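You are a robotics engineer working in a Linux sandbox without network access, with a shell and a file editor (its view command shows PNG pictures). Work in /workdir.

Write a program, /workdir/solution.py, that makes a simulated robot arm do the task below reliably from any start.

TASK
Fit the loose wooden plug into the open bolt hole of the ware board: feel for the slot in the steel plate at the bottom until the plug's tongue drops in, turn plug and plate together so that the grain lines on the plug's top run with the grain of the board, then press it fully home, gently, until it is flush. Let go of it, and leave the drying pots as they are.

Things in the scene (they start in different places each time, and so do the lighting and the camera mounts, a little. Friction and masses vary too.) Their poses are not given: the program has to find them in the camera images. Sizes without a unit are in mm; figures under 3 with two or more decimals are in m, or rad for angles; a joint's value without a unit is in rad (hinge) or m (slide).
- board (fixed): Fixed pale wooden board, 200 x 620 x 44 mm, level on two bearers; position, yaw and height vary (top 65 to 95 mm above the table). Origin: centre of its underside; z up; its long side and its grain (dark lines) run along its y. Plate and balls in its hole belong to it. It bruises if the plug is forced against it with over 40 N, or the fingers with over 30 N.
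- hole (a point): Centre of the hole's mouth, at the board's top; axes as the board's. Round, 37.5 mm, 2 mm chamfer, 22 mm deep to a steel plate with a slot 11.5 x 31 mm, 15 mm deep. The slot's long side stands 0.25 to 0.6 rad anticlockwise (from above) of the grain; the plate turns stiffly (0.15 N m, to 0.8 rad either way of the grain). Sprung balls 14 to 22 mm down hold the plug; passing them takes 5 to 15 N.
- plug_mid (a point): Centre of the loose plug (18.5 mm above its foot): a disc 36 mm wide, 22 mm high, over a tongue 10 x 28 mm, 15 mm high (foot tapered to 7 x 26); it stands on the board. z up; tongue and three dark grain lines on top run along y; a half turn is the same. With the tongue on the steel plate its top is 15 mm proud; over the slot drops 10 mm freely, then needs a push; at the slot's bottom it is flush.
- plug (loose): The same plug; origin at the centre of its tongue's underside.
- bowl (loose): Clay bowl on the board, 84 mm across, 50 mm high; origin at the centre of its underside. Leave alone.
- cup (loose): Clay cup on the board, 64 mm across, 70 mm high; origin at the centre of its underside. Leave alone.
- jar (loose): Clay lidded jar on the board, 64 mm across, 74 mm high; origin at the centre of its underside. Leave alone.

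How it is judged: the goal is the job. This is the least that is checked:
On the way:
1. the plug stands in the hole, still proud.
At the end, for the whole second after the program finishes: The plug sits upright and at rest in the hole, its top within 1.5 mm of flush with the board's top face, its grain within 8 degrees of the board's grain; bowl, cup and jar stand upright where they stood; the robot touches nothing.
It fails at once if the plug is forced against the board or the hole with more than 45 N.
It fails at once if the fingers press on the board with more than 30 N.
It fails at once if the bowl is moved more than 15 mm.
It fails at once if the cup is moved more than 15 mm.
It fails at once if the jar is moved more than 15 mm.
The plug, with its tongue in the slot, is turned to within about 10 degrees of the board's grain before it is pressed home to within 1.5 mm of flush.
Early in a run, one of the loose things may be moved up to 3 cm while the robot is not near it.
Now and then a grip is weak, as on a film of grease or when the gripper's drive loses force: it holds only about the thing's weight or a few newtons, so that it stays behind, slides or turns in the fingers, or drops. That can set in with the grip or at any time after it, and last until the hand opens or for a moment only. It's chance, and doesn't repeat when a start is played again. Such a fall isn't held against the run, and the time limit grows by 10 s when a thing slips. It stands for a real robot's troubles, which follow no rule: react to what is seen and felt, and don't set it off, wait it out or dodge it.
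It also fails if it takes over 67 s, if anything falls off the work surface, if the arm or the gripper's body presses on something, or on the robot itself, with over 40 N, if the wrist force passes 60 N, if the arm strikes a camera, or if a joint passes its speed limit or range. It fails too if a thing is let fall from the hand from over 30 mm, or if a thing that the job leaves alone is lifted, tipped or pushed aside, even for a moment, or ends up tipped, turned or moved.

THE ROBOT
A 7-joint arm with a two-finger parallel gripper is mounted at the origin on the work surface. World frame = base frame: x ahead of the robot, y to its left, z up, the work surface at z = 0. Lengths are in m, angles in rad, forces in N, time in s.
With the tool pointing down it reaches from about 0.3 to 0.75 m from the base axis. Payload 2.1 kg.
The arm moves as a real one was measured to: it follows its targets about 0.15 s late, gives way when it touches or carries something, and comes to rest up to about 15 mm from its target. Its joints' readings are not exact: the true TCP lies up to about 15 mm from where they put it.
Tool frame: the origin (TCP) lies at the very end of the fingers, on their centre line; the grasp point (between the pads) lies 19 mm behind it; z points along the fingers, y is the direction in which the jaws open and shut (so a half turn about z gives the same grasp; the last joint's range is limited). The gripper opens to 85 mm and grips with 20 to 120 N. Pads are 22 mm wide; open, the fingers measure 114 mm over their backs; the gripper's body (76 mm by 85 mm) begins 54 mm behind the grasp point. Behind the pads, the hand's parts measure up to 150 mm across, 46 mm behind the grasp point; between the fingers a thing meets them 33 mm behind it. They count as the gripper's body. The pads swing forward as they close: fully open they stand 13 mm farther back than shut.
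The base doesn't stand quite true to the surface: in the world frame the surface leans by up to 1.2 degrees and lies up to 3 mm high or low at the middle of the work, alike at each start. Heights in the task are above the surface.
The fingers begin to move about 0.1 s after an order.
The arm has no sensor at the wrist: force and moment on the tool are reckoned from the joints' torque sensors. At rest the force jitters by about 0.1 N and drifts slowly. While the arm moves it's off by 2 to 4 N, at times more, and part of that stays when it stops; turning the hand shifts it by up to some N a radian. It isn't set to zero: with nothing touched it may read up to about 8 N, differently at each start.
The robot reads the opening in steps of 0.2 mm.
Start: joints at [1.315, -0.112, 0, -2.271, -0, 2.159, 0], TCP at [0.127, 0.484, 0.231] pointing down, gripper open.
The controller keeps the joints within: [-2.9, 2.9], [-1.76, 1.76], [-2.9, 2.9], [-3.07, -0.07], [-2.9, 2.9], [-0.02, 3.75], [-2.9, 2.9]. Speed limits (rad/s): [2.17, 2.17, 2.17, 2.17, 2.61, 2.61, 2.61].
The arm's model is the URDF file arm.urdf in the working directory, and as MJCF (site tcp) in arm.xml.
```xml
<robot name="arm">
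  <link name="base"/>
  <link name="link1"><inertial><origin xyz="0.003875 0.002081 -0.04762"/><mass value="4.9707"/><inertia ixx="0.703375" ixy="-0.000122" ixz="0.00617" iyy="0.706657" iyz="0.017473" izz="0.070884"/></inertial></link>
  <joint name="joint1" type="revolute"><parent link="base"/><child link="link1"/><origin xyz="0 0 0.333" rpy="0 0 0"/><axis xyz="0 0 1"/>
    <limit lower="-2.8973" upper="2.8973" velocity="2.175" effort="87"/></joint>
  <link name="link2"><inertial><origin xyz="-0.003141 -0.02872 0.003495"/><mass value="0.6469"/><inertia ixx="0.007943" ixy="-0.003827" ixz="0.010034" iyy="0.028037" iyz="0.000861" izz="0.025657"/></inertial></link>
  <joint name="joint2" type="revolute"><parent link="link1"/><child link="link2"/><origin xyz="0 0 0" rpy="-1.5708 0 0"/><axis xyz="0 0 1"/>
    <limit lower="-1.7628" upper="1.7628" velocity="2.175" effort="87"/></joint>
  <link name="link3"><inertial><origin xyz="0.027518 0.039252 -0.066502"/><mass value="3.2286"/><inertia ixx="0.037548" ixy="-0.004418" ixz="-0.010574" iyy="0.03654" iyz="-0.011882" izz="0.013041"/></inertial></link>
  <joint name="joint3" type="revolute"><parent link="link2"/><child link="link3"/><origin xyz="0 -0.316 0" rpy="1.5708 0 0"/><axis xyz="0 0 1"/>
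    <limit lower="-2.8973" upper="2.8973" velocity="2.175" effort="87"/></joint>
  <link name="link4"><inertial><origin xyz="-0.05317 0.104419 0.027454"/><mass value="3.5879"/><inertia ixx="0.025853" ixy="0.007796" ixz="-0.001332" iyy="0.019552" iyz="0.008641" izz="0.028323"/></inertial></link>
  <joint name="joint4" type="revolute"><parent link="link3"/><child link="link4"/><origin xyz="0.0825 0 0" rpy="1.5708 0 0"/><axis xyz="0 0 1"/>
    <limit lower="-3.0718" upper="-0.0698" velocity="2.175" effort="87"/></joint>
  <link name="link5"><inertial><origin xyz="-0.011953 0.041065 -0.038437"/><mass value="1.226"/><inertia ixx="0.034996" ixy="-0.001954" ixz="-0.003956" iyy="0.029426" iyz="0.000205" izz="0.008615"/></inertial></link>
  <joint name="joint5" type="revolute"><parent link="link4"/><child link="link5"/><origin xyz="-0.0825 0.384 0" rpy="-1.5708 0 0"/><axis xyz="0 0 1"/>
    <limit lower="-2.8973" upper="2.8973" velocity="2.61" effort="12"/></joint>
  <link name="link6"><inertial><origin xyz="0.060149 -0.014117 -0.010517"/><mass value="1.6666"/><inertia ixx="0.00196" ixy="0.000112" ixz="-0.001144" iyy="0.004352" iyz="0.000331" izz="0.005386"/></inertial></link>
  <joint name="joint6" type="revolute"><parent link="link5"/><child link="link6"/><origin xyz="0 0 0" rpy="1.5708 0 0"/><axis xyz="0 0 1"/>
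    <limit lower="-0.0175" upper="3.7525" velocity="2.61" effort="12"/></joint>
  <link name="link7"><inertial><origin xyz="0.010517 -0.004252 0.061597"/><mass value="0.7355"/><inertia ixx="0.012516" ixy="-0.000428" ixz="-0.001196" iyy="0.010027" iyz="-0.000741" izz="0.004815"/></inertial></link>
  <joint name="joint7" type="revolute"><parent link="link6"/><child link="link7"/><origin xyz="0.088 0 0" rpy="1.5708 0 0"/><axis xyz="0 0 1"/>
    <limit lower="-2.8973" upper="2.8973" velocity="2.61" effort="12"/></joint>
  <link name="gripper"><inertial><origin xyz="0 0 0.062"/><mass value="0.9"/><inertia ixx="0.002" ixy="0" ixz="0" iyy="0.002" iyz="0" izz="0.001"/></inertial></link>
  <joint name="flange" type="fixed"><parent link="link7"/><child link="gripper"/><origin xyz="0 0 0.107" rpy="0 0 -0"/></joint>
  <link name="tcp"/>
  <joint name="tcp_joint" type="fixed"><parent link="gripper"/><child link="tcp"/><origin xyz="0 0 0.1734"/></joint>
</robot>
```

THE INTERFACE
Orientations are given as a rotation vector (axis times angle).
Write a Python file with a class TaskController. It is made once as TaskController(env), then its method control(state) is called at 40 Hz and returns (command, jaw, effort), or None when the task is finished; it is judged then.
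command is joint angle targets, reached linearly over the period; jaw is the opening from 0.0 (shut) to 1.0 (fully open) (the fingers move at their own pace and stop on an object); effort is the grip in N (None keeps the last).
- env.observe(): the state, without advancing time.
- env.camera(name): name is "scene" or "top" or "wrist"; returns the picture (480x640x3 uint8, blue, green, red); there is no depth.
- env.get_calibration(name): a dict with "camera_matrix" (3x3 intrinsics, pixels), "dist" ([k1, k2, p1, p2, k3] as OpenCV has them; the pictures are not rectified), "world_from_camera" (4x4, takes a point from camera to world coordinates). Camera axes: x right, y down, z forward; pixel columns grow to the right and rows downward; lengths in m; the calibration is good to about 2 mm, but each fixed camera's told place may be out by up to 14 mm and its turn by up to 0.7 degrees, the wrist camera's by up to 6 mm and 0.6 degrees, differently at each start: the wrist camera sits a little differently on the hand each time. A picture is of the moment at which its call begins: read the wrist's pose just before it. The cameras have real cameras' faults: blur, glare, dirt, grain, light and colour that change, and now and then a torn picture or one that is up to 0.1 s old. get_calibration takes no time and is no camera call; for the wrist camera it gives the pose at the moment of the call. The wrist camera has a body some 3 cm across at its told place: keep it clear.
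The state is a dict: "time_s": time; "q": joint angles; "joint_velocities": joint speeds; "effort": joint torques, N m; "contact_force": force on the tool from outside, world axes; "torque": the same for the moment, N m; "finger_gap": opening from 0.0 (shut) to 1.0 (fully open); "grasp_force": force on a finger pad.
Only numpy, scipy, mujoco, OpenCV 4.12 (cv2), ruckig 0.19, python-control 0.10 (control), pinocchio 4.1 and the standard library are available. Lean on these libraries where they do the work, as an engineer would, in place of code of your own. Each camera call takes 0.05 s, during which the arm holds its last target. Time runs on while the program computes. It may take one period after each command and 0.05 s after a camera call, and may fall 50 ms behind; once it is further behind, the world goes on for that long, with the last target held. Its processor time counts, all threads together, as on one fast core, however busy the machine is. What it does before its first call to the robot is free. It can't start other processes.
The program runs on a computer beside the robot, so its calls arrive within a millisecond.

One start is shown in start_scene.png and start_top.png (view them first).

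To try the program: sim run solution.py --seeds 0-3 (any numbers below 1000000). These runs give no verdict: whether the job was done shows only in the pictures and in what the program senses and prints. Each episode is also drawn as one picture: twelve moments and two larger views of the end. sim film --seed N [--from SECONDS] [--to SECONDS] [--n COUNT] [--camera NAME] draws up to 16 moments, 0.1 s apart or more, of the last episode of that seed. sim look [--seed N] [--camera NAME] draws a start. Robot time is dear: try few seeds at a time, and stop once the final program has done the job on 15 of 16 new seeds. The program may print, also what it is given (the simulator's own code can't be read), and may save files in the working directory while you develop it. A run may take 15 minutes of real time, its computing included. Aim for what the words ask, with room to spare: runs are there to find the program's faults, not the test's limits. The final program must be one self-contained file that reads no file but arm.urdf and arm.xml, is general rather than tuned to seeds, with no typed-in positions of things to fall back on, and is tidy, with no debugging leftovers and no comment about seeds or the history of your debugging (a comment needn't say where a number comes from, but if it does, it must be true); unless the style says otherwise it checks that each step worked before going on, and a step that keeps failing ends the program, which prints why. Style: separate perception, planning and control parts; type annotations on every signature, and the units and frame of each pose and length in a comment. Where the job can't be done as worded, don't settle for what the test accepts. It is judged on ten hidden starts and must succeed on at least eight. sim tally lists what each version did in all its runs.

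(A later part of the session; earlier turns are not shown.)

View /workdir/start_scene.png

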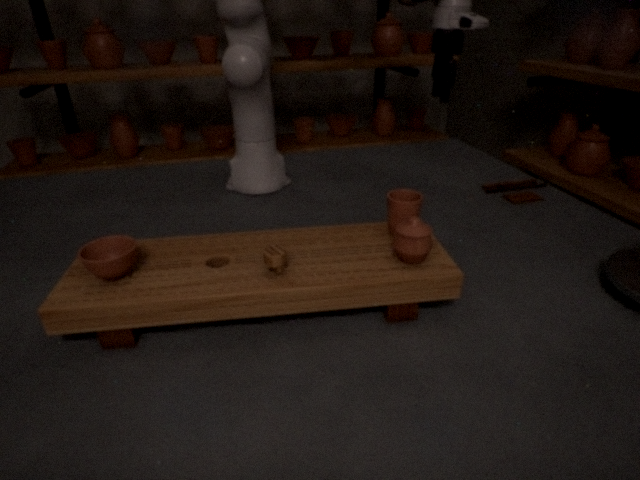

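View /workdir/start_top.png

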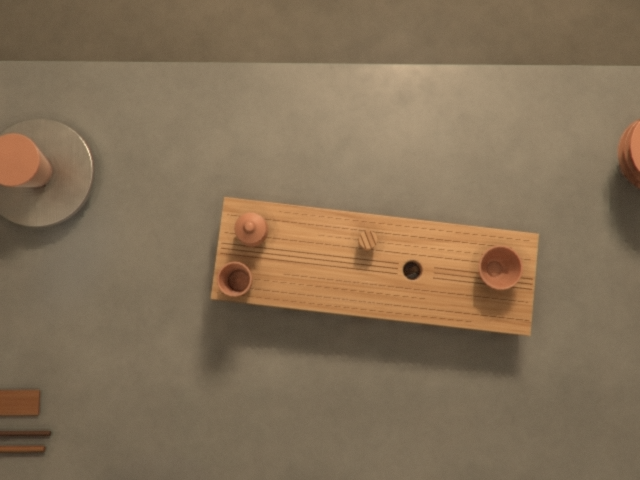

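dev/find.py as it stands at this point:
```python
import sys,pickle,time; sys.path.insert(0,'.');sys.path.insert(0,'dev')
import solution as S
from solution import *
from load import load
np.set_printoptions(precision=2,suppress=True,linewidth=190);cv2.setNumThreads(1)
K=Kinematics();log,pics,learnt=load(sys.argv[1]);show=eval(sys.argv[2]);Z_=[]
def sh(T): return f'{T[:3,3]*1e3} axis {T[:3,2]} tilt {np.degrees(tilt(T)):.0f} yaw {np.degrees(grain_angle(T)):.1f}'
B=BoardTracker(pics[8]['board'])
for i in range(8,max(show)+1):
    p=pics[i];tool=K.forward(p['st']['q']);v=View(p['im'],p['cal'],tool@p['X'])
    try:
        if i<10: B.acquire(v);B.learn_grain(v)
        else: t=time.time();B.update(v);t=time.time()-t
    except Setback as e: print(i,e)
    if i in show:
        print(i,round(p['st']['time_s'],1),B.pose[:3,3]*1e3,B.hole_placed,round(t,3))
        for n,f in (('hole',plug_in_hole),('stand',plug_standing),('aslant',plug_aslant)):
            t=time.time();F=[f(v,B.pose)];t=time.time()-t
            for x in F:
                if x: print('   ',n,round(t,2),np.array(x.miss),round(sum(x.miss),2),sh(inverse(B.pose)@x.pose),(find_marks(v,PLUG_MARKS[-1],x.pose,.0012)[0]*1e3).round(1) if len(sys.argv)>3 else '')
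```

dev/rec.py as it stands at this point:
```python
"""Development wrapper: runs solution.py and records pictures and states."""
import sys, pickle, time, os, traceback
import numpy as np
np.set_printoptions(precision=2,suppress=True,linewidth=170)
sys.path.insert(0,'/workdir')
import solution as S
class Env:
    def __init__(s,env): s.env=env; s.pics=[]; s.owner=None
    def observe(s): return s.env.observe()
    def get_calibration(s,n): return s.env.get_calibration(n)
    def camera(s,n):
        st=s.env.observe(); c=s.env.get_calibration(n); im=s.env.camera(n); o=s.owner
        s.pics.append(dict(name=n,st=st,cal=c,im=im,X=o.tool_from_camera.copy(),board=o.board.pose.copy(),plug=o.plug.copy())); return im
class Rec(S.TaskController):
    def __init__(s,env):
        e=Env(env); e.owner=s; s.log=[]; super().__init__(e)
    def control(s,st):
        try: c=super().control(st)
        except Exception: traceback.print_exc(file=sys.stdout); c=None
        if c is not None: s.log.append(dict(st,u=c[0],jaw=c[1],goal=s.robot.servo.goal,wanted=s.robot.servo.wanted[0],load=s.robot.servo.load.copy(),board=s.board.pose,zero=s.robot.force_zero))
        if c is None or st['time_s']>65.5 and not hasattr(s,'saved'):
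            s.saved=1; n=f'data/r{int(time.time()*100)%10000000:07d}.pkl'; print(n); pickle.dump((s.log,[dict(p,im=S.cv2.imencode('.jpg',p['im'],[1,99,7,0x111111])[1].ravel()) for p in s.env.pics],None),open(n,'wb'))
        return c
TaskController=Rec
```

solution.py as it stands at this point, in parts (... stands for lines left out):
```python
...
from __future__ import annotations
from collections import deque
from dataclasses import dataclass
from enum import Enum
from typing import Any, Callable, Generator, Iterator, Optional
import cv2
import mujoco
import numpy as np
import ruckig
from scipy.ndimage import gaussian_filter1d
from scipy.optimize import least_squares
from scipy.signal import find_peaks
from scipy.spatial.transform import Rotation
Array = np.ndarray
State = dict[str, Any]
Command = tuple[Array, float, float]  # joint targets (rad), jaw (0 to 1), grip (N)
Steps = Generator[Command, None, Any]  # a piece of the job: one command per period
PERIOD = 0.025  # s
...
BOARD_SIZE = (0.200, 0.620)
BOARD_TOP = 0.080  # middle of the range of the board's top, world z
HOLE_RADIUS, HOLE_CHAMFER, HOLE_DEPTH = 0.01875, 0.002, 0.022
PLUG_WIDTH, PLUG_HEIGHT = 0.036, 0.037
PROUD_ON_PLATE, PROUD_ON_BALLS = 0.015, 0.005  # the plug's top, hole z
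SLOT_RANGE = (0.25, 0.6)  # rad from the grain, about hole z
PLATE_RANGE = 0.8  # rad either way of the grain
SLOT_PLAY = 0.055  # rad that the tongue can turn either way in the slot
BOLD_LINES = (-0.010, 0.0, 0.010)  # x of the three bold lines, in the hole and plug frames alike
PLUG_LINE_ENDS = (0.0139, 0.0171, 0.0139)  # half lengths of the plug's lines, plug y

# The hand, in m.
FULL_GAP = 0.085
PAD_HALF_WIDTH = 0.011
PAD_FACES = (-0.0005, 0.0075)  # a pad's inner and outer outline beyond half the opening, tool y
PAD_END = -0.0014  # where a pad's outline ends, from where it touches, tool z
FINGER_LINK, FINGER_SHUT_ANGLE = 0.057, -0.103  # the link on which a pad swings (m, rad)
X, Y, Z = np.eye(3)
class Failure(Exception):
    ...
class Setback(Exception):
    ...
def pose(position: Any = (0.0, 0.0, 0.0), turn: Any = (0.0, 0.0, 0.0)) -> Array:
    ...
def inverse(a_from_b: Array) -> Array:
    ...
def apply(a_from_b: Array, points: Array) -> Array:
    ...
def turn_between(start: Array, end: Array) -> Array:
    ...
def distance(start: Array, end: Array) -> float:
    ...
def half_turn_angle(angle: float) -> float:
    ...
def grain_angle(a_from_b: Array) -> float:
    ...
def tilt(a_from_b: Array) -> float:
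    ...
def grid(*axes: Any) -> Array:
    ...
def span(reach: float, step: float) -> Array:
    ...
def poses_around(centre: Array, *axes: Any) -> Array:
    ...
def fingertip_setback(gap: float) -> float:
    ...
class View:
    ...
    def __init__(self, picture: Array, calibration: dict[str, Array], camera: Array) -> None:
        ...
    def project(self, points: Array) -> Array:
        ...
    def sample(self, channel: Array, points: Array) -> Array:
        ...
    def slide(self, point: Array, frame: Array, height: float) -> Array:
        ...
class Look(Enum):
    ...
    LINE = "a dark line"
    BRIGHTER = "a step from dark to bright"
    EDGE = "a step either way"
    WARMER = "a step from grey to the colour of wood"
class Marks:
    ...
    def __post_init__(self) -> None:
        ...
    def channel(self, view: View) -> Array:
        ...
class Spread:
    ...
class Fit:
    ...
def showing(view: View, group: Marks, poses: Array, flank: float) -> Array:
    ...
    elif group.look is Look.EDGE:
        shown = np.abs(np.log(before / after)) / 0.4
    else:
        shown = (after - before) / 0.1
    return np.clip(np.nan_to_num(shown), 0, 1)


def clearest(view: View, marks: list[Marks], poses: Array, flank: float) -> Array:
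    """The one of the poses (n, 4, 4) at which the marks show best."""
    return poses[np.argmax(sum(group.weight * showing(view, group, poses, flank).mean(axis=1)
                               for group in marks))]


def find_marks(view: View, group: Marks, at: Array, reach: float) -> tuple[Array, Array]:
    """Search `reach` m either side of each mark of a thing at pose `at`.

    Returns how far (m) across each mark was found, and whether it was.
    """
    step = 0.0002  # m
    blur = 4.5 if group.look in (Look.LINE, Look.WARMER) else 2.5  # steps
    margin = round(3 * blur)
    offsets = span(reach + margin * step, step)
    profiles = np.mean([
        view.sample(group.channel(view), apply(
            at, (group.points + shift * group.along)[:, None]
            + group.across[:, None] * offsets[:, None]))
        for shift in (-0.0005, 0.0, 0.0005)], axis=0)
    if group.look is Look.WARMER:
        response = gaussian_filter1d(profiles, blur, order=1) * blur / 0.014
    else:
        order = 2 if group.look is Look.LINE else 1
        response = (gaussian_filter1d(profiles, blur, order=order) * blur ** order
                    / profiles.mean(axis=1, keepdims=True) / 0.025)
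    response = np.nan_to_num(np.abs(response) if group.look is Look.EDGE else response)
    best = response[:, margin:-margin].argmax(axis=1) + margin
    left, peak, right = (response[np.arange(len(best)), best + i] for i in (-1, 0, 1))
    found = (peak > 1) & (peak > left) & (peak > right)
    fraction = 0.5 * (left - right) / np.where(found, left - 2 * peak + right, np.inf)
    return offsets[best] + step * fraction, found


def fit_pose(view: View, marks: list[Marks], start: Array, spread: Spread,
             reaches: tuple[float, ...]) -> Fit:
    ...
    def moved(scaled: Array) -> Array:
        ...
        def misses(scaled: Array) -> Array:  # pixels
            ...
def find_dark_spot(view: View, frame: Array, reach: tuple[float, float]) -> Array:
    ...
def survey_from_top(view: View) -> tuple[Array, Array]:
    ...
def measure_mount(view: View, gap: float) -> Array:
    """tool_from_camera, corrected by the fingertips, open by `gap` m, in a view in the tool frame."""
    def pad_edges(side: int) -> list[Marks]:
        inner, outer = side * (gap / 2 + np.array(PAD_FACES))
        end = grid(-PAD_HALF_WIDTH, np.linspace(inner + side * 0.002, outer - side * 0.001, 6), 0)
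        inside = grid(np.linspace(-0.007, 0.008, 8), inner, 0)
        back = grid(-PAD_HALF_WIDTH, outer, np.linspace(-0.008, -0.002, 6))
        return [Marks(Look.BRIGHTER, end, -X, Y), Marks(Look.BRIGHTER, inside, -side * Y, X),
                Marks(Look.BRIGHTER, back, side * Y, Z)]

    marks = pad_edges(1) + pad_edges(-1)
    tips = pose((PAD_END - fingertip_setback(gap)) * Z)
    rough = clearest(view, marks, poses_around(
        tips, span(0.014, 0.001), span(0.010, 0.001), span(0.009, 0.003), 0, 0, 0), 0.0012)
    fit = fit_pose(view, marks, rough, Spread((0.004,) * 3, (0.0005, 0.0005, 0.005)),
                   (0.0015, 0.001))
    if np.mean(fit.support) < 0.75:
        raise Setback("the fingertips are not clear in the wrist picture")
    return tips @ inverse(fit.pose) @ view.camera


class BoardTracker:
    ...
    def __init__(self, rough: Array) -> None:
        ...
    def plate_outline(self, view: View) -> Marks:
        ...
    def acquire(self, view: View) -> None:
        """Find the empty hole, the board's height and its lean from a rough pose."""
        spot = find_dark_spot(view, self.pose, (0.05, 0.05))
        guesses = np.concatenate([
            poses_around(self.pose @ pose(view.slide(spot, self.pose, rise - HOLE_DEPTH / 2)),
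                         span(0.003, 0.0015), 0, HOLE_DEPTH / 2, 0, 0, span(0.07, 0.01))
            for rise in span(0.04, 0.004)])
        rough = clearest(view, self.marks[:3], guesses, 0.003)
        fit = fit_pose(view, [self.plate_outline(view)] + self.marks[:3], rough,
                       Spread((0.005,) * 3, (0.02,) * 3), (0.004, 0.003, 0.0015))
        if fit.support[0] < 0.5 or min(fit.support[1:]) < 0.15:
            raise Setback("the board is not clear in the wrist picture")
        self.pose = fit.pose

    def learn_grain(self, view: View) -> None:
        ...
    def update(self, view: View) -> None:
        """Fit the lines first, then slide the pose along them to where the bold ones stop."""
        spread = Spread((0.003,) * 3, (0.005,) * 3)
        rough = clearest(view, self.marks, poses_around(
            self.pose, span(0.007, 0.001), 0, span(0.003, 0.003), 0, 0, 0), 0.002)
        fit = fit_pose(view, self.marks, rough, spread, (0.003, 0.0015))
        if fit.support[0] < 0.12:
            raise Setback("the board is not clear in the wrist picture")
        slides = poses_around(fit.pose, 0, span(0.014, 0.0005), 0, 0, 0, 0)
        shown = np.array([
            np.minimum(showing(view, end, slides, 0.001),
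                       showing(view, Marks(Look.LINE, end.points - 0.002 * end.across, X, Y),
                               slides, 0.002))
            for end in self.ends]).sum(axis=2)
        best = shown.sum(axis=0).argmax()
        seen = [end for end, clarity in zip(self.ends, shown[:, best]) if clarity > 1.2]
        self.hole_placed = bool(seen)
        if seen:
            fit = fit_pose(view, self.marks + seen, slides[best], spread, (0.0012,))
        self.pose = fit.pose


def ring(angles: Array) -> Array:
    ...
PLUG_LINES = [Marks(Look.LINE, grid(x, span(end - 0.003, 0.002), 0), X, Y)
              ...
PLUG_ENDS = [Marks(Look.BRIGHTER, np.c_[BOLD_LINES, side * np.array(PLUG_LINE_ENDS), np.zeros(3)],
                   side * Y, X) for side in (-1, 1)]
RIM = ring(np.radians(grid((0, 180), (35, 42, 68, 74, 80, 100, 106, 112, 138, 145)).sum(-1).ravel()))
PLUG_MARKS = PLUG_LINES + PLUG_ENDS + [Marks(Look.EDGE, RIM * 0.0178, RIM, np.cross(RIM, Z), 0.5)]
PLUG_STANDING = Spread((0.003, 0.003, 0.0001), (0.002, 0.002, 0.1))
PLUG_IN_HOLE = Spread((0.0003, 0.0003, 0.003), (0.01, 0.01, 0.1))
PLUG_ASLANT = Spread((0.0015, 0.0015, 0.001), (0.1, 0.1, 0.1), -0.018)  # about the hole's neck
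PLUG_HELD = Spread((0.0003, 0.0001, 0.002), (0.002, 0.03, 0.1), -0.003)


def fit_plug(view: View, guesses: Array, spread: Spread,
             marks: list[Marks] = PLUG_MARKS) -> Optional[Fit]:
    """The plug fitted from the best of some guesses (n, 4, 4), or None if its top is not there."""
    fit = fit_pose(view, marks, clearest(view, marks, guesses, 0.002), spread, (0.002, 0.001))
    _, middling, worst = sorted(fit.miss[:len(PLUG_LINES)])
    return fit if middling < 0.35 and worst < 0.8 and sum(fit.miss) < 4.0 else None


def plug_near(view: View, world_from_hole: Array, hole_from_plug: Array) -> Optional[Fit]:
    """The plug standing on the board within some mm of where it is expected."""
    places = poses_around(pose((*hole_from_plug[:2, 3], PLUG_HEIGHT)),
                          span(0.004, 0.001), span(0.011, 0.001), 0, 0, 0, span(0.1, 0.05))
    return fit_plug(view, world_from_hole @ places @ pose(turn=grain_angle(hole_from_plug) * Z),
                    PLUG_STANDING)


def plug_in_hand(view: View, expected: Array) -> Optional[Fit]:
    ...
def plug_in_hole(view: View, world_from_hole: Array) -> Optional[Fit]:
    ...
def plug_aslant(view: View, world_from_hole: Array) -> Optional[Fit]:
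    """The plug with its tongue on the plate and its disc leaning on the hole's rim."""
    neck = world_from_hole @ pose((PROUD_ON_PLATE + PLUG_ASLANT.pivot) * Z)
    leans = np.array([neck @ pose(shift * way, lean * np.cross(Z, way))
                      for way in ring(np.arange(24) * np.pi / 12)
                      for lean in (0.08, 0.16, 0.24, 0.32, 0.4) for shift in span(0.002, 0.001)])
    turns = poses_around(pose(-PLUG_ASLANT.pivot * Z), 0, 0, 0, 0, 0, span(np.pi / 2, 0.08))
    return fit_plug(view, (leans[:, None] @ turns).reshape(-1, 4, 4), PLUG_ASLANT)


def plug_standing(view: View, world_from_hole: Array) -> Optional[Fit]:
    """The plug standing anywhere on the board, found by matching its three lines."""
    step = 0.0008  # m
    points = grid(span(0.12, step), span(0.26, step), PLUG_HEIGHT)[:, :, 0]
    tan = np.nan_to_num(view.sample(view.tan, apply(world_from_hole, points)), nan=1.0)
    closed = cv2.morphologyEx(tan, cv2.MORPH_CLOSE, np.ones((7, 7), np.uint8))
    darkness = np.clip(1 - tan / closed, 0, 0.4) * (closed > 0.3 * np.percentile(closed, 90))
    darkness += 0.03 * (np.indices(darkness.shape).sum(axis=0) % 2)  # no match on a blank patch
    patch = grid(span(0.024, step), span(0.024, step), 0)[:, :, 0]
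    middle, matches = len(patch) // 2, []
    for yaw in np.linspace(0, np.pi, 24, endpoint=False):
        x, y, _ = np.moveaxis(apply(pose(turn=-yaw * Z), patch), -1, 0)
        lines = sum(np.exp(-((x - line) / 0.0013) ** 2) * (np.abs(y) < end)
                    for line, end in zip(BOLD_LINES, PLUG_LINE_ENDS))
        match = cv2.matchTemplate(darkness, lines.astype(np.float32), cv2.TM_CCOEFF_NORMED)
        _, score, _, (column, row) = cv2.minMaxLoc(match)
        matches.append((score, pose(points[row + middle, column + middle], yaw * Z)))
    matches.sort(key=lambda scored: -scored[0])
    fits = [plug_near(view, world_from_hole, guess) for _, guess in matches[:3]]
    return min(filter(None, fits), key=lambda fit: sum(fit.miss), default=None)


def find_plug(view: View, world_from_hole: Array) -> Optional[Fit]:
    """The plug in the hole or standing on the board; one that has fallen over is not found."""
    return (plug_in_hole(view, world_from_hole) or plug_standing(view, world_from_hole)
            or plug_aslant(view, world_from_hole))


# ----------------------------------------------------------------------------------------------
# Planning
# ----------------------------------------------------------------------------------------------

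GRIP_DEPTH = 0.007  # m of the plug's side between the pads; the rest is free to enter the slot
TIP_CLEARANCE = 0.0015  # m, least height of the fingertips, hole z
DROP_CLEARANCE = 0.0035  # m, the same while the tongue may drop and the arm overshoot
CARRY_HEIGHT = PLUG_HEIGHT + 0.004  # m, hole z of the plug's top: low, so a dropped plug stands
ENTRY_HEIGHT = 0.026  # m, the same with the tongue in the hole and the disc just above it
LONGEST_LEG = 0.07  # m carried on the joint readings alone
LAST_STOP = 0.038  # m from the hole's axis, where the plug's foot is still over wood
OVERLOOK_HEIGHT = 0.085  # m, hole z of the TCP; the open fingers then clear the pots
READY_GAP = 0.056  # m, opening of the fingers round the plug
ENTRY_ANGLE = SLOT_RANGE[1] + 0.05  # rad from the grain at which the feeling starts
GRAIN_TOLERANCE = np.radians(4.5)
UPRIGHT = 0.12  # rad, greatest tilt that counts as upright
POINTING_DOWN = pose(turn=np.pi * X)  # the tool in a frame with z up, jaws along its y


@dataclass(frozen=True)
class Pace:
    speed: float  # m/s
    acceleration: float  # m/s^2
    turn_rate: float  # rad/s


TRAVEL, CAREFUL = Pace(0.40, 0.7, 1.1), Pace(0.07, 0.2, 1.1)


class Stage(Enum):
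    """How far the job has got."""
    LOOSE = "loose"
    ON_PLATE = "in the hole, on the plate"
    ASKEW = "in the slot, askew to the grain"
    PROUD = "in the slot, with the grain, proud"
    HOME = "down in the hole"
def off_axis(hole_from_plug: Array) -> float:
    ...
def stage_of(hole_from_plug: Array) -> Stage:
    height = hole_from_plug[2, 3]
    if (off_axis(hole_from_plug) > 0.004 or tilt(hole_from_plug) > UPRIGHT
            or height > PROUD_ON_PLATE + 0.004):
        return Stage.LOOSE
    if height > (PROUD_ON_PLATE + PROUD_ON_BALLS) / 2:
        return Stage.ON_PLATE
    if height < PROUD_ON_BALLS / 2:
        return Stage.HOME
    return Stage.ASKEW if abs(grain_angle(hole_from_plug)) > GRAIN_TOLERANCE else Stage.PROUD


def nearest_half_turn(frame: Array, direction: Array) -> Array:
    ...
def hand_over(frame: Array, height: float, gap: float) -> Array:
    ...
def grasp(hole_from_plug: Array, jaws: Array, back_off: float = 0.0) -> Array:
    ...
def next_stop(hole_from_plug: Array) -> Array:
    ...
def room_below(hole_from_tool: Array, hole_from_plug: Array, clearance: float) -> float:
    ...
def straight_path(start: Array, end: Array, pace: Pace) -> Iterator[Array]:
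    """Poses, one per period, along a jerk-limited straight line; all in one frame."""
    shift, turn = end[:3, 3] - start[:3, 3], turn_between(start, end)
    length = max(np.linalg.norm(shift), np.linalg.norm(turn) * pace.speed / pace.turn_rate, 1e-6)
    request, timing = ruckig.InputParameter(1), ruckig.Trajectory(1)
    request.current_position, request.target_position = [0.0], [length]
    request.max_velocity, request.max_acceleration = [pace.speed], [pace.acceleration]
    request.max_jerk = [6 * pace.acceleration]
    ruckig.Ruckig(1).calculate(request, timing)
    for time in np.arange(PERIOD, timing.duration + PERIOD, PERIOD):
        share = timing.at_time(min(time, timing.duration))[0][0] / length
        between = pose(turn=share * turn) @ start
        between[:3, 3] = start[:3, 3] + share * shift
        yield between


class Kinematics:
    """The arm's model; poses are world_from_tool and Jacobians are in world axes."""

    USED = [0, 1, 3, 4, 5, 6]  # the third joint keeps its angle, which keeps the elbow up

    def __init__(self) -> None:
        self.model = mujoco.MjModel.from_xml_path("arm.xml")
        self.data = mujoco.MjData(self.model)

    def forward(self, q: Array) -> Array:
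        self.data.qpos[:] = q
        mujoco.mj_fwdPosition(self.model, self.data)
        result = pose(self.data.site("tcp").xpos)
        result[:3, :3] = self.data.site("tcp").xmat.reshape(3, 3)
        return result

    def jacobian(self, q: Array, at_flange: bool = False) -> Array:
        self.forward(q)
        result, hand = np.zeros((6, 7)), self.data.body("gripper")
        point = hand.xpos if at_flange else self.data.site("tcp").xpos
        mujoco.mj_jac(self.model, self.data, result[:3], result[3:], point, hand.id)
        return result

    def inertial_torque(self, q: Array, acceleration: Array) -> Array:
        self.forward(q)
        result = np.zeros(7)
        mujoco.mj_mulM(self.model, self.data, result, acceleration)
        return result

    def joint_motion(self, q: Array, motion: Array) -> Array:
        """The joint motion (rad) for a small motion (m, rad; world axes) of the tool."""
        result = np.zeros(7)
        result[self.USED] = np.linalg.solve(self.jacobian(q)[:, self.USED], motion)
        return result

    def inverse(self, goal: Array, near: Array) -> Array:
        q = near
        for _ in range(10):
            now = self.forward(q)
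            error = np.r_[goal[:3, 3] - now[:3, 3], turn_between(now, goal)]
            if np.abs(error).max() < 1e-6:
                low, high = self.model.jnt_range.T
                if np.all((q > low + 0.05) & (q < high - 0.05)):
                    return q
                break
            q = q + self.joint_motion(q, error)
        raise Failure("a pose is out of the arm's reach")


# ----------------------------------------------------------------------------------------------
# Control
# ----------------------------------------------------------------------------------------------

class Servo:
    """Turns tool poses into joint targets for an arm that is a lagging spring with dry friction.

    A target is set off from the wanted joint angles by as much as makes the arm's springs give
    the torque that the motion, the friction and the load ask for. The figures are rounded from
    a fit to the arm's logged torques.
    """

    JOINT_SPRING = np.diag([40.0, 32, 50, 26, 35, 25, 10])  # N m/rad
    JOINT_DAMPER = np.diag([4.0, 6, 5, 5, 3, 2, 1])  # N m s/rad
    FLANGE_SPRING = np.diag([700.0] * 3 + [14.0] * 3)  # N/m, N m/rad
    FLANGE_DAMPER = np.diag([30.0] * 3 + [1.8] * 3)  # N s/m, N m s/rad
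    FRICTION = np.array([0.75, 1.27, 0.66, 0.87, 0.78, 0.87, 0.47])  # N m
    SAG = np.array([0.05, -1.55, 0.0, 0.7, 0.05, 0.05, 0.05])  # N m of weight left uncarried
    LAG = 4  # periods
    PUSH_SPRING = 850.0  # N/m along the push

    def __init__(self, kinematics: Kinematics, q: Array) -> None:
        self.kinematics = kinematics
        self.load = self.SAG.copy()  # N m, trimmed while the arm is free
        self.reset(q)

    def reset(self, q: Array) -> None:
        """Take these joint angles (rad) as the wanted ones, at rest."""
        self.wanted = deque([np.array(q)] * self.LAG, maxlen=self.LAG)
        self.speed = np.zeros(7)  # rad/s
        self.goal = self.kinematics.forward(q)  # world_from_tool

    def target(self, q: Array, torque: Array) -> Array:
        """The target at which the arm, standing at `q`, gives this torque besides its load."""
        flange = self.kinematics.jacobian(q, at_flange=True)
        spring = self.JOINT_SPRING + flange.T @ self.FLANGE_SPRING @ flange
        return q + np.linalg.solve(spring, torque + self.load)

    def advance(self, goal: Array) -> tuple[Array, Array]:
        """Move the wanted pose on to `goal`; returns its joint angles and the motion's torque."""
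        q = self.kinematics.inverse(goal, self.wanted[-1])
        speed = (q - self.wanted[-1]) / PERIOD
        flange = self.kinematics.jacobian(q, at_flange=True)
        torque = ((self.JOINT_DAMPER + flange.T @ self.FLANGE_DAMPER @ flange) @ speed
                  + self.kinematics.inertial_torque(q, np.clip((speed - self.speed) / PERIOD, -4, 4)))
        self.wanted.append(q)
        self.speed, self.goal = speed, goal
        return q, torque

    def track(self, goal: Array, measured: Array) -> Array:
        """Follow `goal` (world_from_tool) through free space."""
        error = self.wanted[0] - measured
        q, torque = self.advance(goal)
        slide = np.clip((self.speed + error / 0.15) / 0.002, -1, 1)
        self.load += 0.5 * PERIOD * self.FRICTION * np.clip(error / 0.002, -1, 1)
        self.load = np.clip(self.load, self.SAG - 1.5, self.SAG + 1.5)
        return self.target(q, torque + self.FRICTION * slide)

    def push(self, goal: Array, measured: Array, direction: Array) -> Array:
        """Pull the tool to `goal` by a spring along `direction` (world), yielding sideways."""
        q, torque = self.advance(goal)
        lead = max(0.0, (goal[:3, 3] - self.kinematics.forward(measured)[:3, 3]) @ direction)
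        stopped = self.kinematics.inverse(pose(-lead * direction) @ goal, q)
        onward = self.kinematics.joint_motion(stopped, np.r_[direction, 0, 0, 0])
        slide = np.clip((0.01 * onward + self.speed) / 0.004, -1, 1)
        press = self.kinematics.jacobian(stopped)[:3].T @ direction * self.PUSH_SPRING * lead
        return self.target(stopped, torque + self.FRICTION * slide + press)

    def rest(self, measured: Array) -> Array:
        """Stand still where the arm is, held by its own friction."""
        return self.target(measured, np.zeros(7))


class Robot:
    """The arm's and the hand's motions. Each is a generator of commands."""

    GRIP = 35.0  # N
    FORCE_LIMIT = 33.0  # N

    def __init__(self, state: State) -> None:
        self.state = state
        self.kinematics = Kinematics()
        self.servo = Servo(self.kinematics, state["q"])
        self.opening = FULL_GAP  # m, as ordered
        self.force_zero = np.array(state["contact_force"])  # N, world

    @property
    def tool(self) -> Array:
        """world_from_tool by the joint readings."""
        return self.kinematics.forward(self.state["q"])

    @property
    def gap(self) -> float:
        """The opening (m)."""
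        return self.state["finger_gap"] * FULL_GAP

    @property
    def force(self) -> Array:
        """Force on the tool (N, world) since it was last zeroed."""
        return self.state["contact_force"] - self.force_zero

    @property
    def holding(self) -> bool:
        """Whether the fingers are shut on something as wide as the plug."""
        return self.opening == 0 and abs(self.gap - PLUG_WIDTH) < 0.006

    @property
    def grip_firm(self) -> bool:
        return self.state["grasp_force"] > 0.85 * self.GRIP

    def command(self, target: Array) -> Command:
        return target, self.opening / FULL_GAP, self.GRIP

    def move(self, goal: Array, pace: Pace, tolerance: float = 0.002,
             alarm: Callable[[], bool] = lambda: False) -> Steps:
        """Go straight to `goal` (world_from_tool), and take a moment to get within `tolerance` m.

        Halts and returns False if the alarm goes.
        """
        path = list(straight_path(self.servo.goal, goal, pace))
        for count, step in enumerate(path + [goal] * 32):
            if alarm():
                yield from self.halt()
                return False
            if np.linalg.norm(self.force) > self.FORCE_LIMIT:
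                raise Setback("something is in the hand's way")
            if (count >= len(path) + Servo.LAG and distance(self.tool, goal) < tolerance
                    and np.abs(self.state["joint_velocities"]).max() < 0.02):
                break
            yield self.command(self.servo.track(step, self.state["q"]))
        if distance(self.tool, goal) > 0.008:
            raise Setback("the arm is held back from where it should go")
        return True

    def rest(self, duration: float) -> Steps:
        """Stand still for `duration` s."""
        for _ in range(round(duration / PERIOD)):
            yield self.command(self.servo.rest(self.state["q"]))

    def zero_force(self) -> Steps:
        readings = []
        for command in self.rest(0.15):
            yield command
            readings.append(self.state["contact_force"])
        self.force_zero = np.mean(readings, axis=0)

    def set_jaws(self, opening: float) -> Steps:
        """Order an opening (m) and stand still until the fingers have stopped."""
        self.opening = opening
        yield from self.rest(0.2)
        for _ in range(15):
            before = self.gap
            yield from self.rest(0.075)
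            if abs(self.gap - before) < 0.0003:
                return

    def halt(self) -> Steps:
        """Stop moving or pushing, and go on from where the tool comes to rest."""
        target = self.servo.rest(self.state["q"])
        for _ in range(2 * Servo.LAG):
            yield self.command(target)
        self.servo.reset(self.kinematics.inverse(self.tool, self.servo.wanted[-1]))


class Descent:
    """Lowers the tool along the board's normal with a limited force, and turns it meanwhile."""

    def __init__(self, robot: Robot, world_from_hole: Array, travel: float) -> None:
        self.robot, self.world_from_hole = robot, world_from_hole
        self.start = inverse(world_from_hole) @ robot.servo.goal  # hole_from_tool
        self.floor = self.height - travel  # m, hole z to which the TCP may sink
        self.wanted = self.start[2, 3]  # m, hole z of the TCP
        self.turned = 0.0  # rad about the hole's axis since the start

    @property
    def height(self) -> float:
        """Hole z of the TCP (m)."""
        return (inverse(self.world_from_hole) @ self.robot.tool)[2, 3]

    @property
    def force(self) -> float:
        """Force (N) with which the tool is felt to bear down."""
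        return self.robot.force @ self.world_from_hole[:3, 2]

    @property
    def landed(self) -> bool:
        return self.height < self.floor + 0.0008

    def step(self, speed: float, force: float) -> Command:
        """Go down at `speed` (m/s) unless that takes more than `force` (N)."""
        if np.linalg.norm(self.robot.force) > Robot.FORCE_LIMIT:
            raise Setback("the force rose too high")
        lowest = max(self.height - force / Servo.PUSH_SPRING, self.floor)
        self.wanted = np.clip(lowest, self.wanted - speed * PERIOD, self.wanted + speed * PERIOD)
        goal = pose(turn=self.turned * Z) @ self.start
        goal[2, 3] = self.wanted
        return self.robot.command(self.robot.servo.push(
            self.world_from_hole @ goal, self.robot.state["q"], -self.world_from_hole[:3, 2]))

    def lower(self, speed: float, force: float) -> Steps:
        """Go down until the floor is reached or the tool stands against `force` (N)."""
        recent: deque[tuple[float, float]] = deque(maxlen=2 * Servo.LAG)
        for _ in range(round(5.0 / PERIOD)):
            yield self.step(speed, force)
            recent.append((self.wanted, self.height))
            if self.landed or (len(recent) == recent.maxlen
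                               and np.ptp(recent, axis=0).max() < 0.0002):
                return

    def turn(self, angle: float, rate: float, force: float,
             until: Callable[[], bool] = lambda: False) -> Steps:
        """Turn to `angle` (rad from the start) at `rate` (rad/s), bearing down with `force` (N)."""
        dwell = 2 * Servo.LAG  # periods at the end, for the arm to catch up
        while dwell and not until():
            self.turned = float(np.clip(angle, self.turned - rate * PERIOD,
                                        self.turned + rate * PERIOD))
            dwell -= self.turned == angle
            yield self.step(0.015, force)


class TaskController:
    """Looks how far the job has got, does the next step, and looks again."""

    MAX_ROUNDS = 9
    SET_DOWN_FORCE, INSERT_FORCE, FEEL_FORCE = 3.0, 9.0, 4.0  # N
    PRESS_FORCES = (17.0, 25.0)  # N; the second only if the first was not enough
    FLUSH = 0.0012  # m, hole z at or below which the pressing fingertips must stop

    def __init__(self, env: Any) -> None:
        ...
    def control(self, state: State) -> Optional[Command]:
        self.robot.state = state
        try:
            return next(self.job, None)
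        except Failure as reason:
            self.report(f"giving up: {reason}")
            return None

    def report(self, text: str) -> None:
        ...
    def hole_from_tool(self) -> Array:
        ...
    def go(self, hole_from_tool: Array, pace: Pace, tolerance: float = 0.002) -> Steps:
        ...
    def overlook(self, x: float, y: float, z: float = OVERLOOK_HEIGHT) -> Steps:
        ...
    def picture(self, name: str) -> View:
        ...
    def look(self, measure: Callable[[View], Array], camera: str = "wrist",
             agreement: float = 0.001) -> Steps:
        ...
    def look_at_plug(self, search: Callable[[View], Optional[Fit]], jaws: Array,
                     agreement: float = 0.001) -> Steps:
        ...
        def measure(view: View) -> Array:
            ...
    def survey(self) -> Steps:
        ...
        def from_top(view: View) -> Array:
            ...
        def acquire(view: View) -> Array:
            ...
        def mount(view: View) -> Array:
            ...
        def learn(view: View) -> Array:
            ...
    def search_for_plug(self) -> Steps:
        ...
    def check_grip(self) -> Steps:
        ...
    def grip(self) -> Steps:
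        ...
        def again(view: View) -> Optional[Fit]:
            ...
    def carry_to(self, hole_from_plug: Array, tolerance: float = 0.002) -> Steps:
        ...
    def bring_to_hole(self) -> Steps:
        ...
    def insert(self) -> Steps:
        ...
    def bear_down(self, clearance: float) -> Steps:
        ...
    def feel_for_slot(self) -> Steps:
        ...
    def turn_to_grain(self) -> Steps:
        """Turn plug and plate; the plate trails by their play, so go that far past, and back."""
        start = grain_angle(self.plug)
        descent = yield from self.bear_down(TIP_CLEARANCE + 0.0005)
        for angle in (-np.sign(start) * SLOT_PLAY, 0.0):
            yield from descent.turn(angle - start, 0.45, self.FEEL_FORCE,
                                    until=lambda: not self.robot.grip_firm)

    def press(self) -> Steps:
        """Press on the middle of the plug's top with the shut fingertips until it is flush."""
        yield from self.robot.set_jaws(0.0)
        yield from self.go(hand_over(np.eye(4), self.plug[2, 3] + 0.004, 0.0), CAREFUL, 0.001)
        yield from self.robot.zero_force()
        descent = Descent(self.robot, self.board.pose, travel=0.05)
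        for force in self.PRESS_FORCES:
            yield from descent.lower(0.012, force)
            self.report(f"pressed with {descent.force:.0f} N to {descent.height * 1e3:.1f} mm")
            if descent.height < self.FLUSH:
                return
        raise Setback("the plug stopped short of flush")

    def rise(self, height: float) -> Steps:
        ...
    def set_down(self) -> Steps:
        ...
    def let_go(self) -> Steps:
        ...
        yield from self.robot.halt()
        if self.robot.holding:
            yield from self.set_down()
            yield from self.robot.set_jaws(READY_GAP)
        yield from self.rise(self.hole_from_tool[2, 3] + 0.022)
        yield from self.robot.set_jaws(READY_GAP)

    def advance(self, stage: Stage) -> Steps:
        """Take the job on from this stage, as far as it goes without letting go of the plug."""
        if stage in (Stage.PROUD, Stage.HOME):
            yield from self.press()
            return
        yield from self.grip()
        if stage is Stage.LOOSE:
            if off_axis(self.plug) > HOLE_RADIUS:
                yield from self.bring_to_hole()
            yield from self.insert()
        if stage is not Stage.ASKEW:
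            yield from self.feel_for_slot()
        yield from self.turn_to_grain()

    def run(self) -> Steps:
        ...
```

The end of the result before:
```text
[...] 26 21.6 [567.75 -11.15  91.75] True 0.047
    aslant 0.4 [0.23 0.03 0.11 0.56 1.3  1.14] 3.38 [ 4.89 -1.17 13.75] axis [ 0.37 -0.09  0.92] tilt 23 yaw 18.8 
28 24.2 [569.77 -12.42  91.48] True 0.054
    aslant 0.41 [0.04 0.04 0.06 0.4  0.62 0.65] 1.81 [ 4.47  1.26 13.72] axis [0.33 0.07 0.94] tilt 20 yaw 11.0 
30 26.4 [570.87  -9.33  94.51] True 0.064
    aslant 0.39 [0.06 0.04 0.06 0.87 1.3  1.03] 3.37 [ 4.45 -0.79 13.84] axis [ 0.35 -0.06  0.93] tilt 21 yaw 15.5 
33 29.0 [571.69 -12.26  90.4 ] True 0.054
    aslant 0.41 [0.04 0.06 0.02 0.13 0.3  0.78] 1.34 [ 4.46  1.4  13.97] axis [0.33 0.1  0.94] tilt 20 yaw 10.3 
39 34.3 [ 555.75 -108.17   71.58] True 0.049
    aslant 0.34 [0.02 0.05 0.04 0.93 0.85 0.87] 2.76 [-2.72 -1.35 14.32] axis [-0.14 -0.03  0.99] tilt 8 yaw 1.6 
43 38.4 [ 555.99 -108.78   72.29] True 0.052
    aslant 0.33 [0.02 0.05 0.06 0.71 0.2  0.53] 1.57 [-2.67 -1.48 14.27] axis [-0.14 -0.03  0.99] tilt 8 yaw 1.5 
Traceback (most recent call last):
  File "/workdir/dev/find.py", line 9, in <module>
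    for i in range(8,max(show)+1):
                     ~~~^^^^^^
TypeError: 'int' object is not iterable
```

```bash
cd /workdir; python - <<'E'
s=open('solution.py').read()
def rep(a,b):
    global s
    assert s.count(a)==1,a
    s=s.replace(a,b)
def block(a,b,new):
    global s
    i=s.index(a);j=s.index(b,i) if b else len(s);s=s[:i]+new+s[j:]
block('def clearest','def find_marks','''def by_clarity(view: View, marks: list[Marks], poses: Array, flank: float) -> Array:
    """The poses (n, 4, 4) in order, the one at which the marks show best first."""
    return poses[np.argsort(-sum(group.weight * showing(view, group, poses, flank).mean(axis=1)
                                 for group in marks))]


''')
rep('''    rough = clearest(view, marks, poses_around(
        tips, span(0.014, 0.001), span(0.010, 0.001), span(0.009, 0.003), 0, 0, 0), 0.0012)''','''    rough = by_clarity(view, marks, poses_around(
        tips, span(0.014, 0.001), span(0.011, 0.001), span(0.012, 0.002), 0, 0, 0), 0.0012)[0]''')
rep("clearest(view, self.marks[:3], guesses, 0.003)","by_clarity(view, self.marks[:3], guesses, 0.003)[0]")
rep('''clearest(view, self.marks, poses_around(
            self.pose, span(0.007, 0.001), 0, span(0.003, 0.003), 0, 0, 0), 0.002)''','''by_clarity(view, self.marks, poses_around(
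            self.pose, span(0.007, 0.001), 0, span(0.003, 0.003), 0, 0, 0), 0.002)[0]''')
block('def fit_plug','def plug_near','''def best_of(fits: list[Optional[Fit]]) -> Optional[Fit]:
    return min(filter(None, fits), key=lambda fit: sum(fit.miss), default=None)


def fit_plug(view: View, guesses: Array, spread: Spread, marks: list[Marks] = PLUG_MARKS,
             starts: int = 1) -> Optional[Fit]:
    """The plug fitted from the best few guesses (n, 4, 4), or None if its top is not there."""
    fit = best_of([fit_pose(view, marks, guess, spread, (0.002, 0.001))
                   for guess in by_clarity(view, marks, guesses, 0.002)[:starts]])
    _, middling, worst = sorted(fit.miss[:len(PLUG_LINES)])
    return fit if middling < 0.35 and worst < 0.8 and sum(fit.miss) < 4.0 else None


''')
rep("    return fit_plug(view, (leans[:, None] @ turns).reshape(-1, 4, 4), PLUG_ASLANT)","    return fit_plug(view, (leans[:, None] @ turns).reshape(-1, 4, 4), PLUG_ASLANT, starts=10)")
rep('''    fits = [plug_near(view, world_from_hole, guess) for _, guess in matches[:3]]
    return min(filter(None, fits), key=lambda fit: sum(fit.miss), default=None)
''','''    return best_of([plug_near(view, world_from_hole, guess) for _, guess in matches[:3]])
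''')
rep("SLOT_PLAY = 0.055  # rad that the tongue can turn either way in the slot","SLOT_PLAY = 0.07  # rad by which the plate trails the tongue that turns it")
rep('''    if height < PROUD_ON_BALLS / 2:
        return Stage.HOME
    return Stage.ASKEW if abs(grain_angle(hole_from_plug)) > GRAIN_TOLERANCE else Stage.PROUD
''','''    if height > LEAST_TO_GRIP and abs(grain_angle(hole_from_plug)) > GRAIN_TOLERANCE:
        return Stage.ASKEW
    return Stage.PROUD if height > FLUSH else Stage.HOME
''')
rep('''UPRIGHT = 0.12''','''FLUSH = 0.0009  # m, hole z of the plug's top at or below which it is home
LEAST_TO_GRIP = 0.0033  # m that the plug must stand proud for the fingers to turn it
UPRIGHT = 0.12''')
rep('''    PROUD = "in the slot, with the grain, proud"
    HOME = "down in the hole"''','''    PROUD = "in the slot, still proud"
    HOME = "flush"''')
rep('''    PRESS_FORCES = (17.0, 25.0)  # N; the second only if the first was not enough
    FLUSH = 0.0012  # m, hole z at or below which the pressing fingertips must stop
''','''    PRESS_FORCES = (11.0, 17.0, 23.0)  # N; each only if the one before was not enough
''')
rep("    def press(self) -> Steps:","    def press(self, least_force: float) -> Steps:")
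rep('''            if descent.height < self.FLUSH:
                return
        raise Setback("the plug stopped short of flush")
''','''            if descent.height < FLUSH / 2 and force >= least_force:
                return
''')
block('    def advance(self, stage',None,'''    def seat(self, stage: Stage) -> Steps:
        """Grip the plug, and take it from this stage to sitting in the slot along the grain."""
        yield from self.grip()
        if stage is Stage.LOOSE:
            if off_axis(self.plug) > HOLE_RADIUS:
                yield from self.bring_to_hole()
            yield from self.insert()
        if stage is not Stage.ASKEW:
            yield from self.feel_for_slot()
        yield from self.turn_to_grain()

    def run(self) -> Steps:
        yield from self.survey()
        press_forces = iter(self.PRESS_FORCES)
        for _ in range(self.MAX_ROUNDS):
            yield from self.search_for_plug()
            stage, askew = stage_of(self.plug), np.degrees(grain_angle(self.plug))
            self.report(f"the plug is {stage.value}: top {self.plug[2, 3] * 1e3:.1f} mm above the "
                        f"board, {askew:.1f} degrees from the grain")
            if stage is Stage.HOME:
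                yield from self.rise(OVERLOOK_HEIGHT)
                if abs(askew) > 8:
                    raise Failure("the plug is flush but askew, and cannot be gripped again")
                self.report("done")
                return
            try:
                if stage is Stage.PROUD:
                    yield from self.press(next(press_forces, self.PRESS_FORCES[-1]))
                else:
                    yield from self.seat(stage)
            except Setback as reason:
                self.report(f"setback: {reason}")
            yield from self.let_go()
        raise Failure("the steps keep failing")
''')
rep("        except Failure as reason:\n            self.report(f\"giving","        except (Failure, Setback) as reason:\n            self.report(f\"giving")
open('solution.py','w').write(s)
E
export OMP_NUM_THREADS=1; python dev/find.py data/r2471390.pkl 23,50; python dev/find.py data/r2472150.pkl 35,; python dev/find.py data/r2573210.pkl 26,28,30,33;python dev/find.py data/r2527907.pkl 39,43;  sim run dev/rec.py --seeds 9-14 | grep -v "   held"
```

```text
23 17.7 [ 556.53 -110.19   71.55] True 0.062
    aslant 0.51 [0.04 0.04 0.06 1.03 0.25 0.26] 1.68 [-4.65 -2.46 13.86] axis [-0.36 -0.12  0.93] tilt 22 yaw 37.7 
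50 30.6 [ 556.25 -109.91   71.74] True 0.041
    aslant 0.49 [0.06 0.06 0.07 0.67 0.41 0.45] 1.71 [-4.69 -2.5  13.91] axis [-0.35 -0.13  0.93] tilt 22 yaw 37.8 
35 25.9 [600.2   -0.8   75.86] True 0.049
    aslant 0.54 [0.11 0.07 0.06 0.57 0.13 0.8 ] 1.72 [-3.27 -4.28 13.82] axis [-0.17 -0.25  0.95] tilt 17 yaw 52.6 
26 21.6 [567.75 -11.15  91.75] True 0.052
    aslant 0.53 [0.05 0.04 0.04 0.02 0.45 0.68] 1.27 [ 4.33  1.52 13.71] axis [0.32 0.11 0.94] tilt 20 yaw 10.4 
28 24.2 [569.77 -12.42  91.48] True 0.054
    aslant 0.55 [0.04 0.04 0.06 0.08 0.64 0.49] 1.35 [ 4.43  1.47 13.7 ] axis [0.32 0.1  0.94] tilt 20 yaw 10.4 
30 26.4 [570.87  -9.33  94.51] True 0.059
    aslant 0.6 [0.03 0.04 0.02 0.1  0.31 0.62] 1.12 [ 4.03  1.39 13.78] axis [0.32 0.1  0.94] tilt 19 yaw 10.7 
33 29.0 [571.69 -12.26  90.4 ] True 0.045
    aslant 0.57 [0.03 0.06 0.05 0.1  0.31 0.78] 1.32 [ 4.47  1.37 13.9 ] axis [0.33 0.1  0.94] tilt 20 yaw 10.3 
39 34.3 [ 555.75 -108.17   71.58] True 0.064
    aslant 0.58 [0.05 0.05 0.06 1.26 0.16 0.91] 2.48 [-3.15 -1.67 15.05] axis [-0.13 -0.02  0.99] tilt 7 yaw 1.1 
43 38.4 [ 555.99 -108.78   72.29] True 0.051
    aslant 0.53 [0.03 0.06 0.08 0.66 0.16 0.51] 1.49 [-2.45 -1.31 13.88] axis [-0.15 -0.03  0.99] tilt 9 yaw 1.5 
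seed 9: ran (39.26 s, 1.03 s of it while the program computed)
  peaks (forces smoothed over 0.04 s; joint_speed as a share of its limit): {'wrist_N': 12.61, 'joint_speed': 0.44}
  printed:
      7.7 s  the plug is loose: top 37.0 mm above the board, 72.1 degrees from the grain
     15.0 s  the grip has given way
     15.3 s  the plug has moved in the fingers by 2.0 mm and 3 degrees
     25.7 s  the plug is in the hole, 15.3 mm proud
     27.9 s  the tongue dropped in, 20 degrees from the grain
     31.4 s  the plug is in the slot, still proud: top 4.6 mm above the board, -0.1 degrees from the grain
     35.1 s  pressed with 11 N to -0.4 mm
     36.9 s  the plug is flush: top -0.2 mm above the board, -0.1 degrees from the grain
     37.8 s  done
    data/r2606273.pkl
seed 10: ran (34.63 s, 1.23 s of it while the program computed)
  peaks (forces smoothed over 0.04 s; joint_speed as a share of its limit): {'wrist_N': 12.34, 'joint_speed': 0.46}
  printed:
      7.8 s  the plug is loose: top 37.0 mm above the board, 58.8 degrees from the grain
     21.0 s  the plug is in the hole, 15.1 mm proud
     23.1 s  the tongue dropped in, 21 degrees from the grain
     26.8 s  the plug is in the slot, still proud: top 4.4 mm above the board, 2.8 degrees from the grain
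     30.5 s  pressed with 12 N to -1.0 mm
     32.3 s  the plug is flush: top -0.1 mm above the board, 0.0 degrees from the grain
     33.2 s  done
    data/r2605421.pkl
seed 11: ran (35.99 s, 1.02 s of it while the program computed)
  peaks (forces smoothed over 0.04 s; joint_speed as a share of its limit): {'wrist_N': 12.93, 'joint_speed': 0.49}
  printed:
      7.5 s  the plug is loose: top 37.0 mm above the board, -63.6 degrees from the grain
     22.7 s  the plug is in the hole, 14.8 mm proud
     23.7 s  the tongue dropped in, 37 degrees from the grain
     28.1 s  the plug is in the slot, still proud: top 4.5 mm above the board, 1.2 degrees from the grain
     31.8 s  pressed with 12 N to -0.6 mm
     33.5 s  the plug is flush: top 0.2 mm above the board, 0.6 degrees from the grain
     34.6 s  done
    data/r2605424.pkl
seed 12: ran (43.73 s, 1.63 s of it while the program computed)
  peaks (forces smoothed over 0.04 s; joint_speed as a share of its limit): {'wrist_N': 13.12, 'joint_speed': 0.45}
  printed:
      7.4 s  the plug is loose: top 37.0 mm above the board, -66.2 degrees from the grain
     11.4 s  setback: the plug is not where it was looked for
     13.0 s  the plug is loose: top 37.0 mm above the board, -66.3 degrees from the grain
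     15.4 s  setback: the plug is not where it was looked for
     17.1 s  the plug is loose: top 37.0 mm above the board, -66.3 degrees from the grain
     30.1 s  the plug is in the hole, 15.0 mm proud
     31.8 s  the tongue dropped in, 28 degrees from the grain
     35.8 s  the plug is in the slot, still proud: top 4.7 mm above the board, 0.9 degrees from the grain
     39.5 s  pressed with 12 N to -0.7 mm
     41.3 s  the plug is flush: top 0.1 mm above the board, -0.0 degrees from the grain
     42.3 s  done
    data/r2607137.pkl
seed 13: ran (36.98 s, 1.02 s of it while the program computed)
  peaks (forces smoothed over 0.04 s; joint_speed as a share of its limit): {'wrist_N': 12.33, 'joint_speed': 0.47}
  printed:
      7.5 s  the plug is loose: top 37.0 mm above the board, -85.0 degrees from the grain
     23.4 s  the plug is in the hole, 15.3 mm proud
     25.6 s  the tongue dropped in, 20 degrees from the grain
     29.3 s  the plug is in the slot, still proud: top 4.7 mm above the board, 1.3 degrees from the grain
     32.8 s  pressed with 14 N to -0.1 mm
     34.6 s  the plug is flush: top -0.0 mm above the board, -0.0 degrees from the grain
     35.6 s  done
    data/r2610746.pkl
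seed 14: ran (35.52 s, 1.22 s of it while the program computed)
  peaks (forces smoothed over 0.04 s; joint_speed as a share of its limit): {'wrist_N': 12.68, 'joint_speed': 0.44}
  printed:
      7.9 s  the plug is loose: top 37.0 mm above the board, 37.3 degrees from the grain
     22.0 s  the plug is in the hole, 15.6 mm proud
     23.8 s  the tongue dropped in, 25 degrees from the grain
     27.6 s  the plug is in the slot, still proud: top 4.7 mm above the board, 1.1 degrees from the grain
     31.3 s  pressed with 13 N to -1.1 mm
     33.1 s  the plug is flush: top -0.0 mm above the board, -0.1 degrees from the grain
     34.1 s  done
    data/r2611166.pkl
seed 9 drawn, picture: /workdir/pics/film_25_9.png
seed 10 drawn, picture: /workdir/pics/film_25_10.png
seed 11 drawn, picture: /workdir/pics/film_25_11.png
seed 12 drawn, picture: /workdir/pics/film_25_12.png
seed 13 drawn, picture: /workdir/pics/film_25_13.png
seed 14 drawn, picture: /workdir/pics/film_25_14.png
6 run
```

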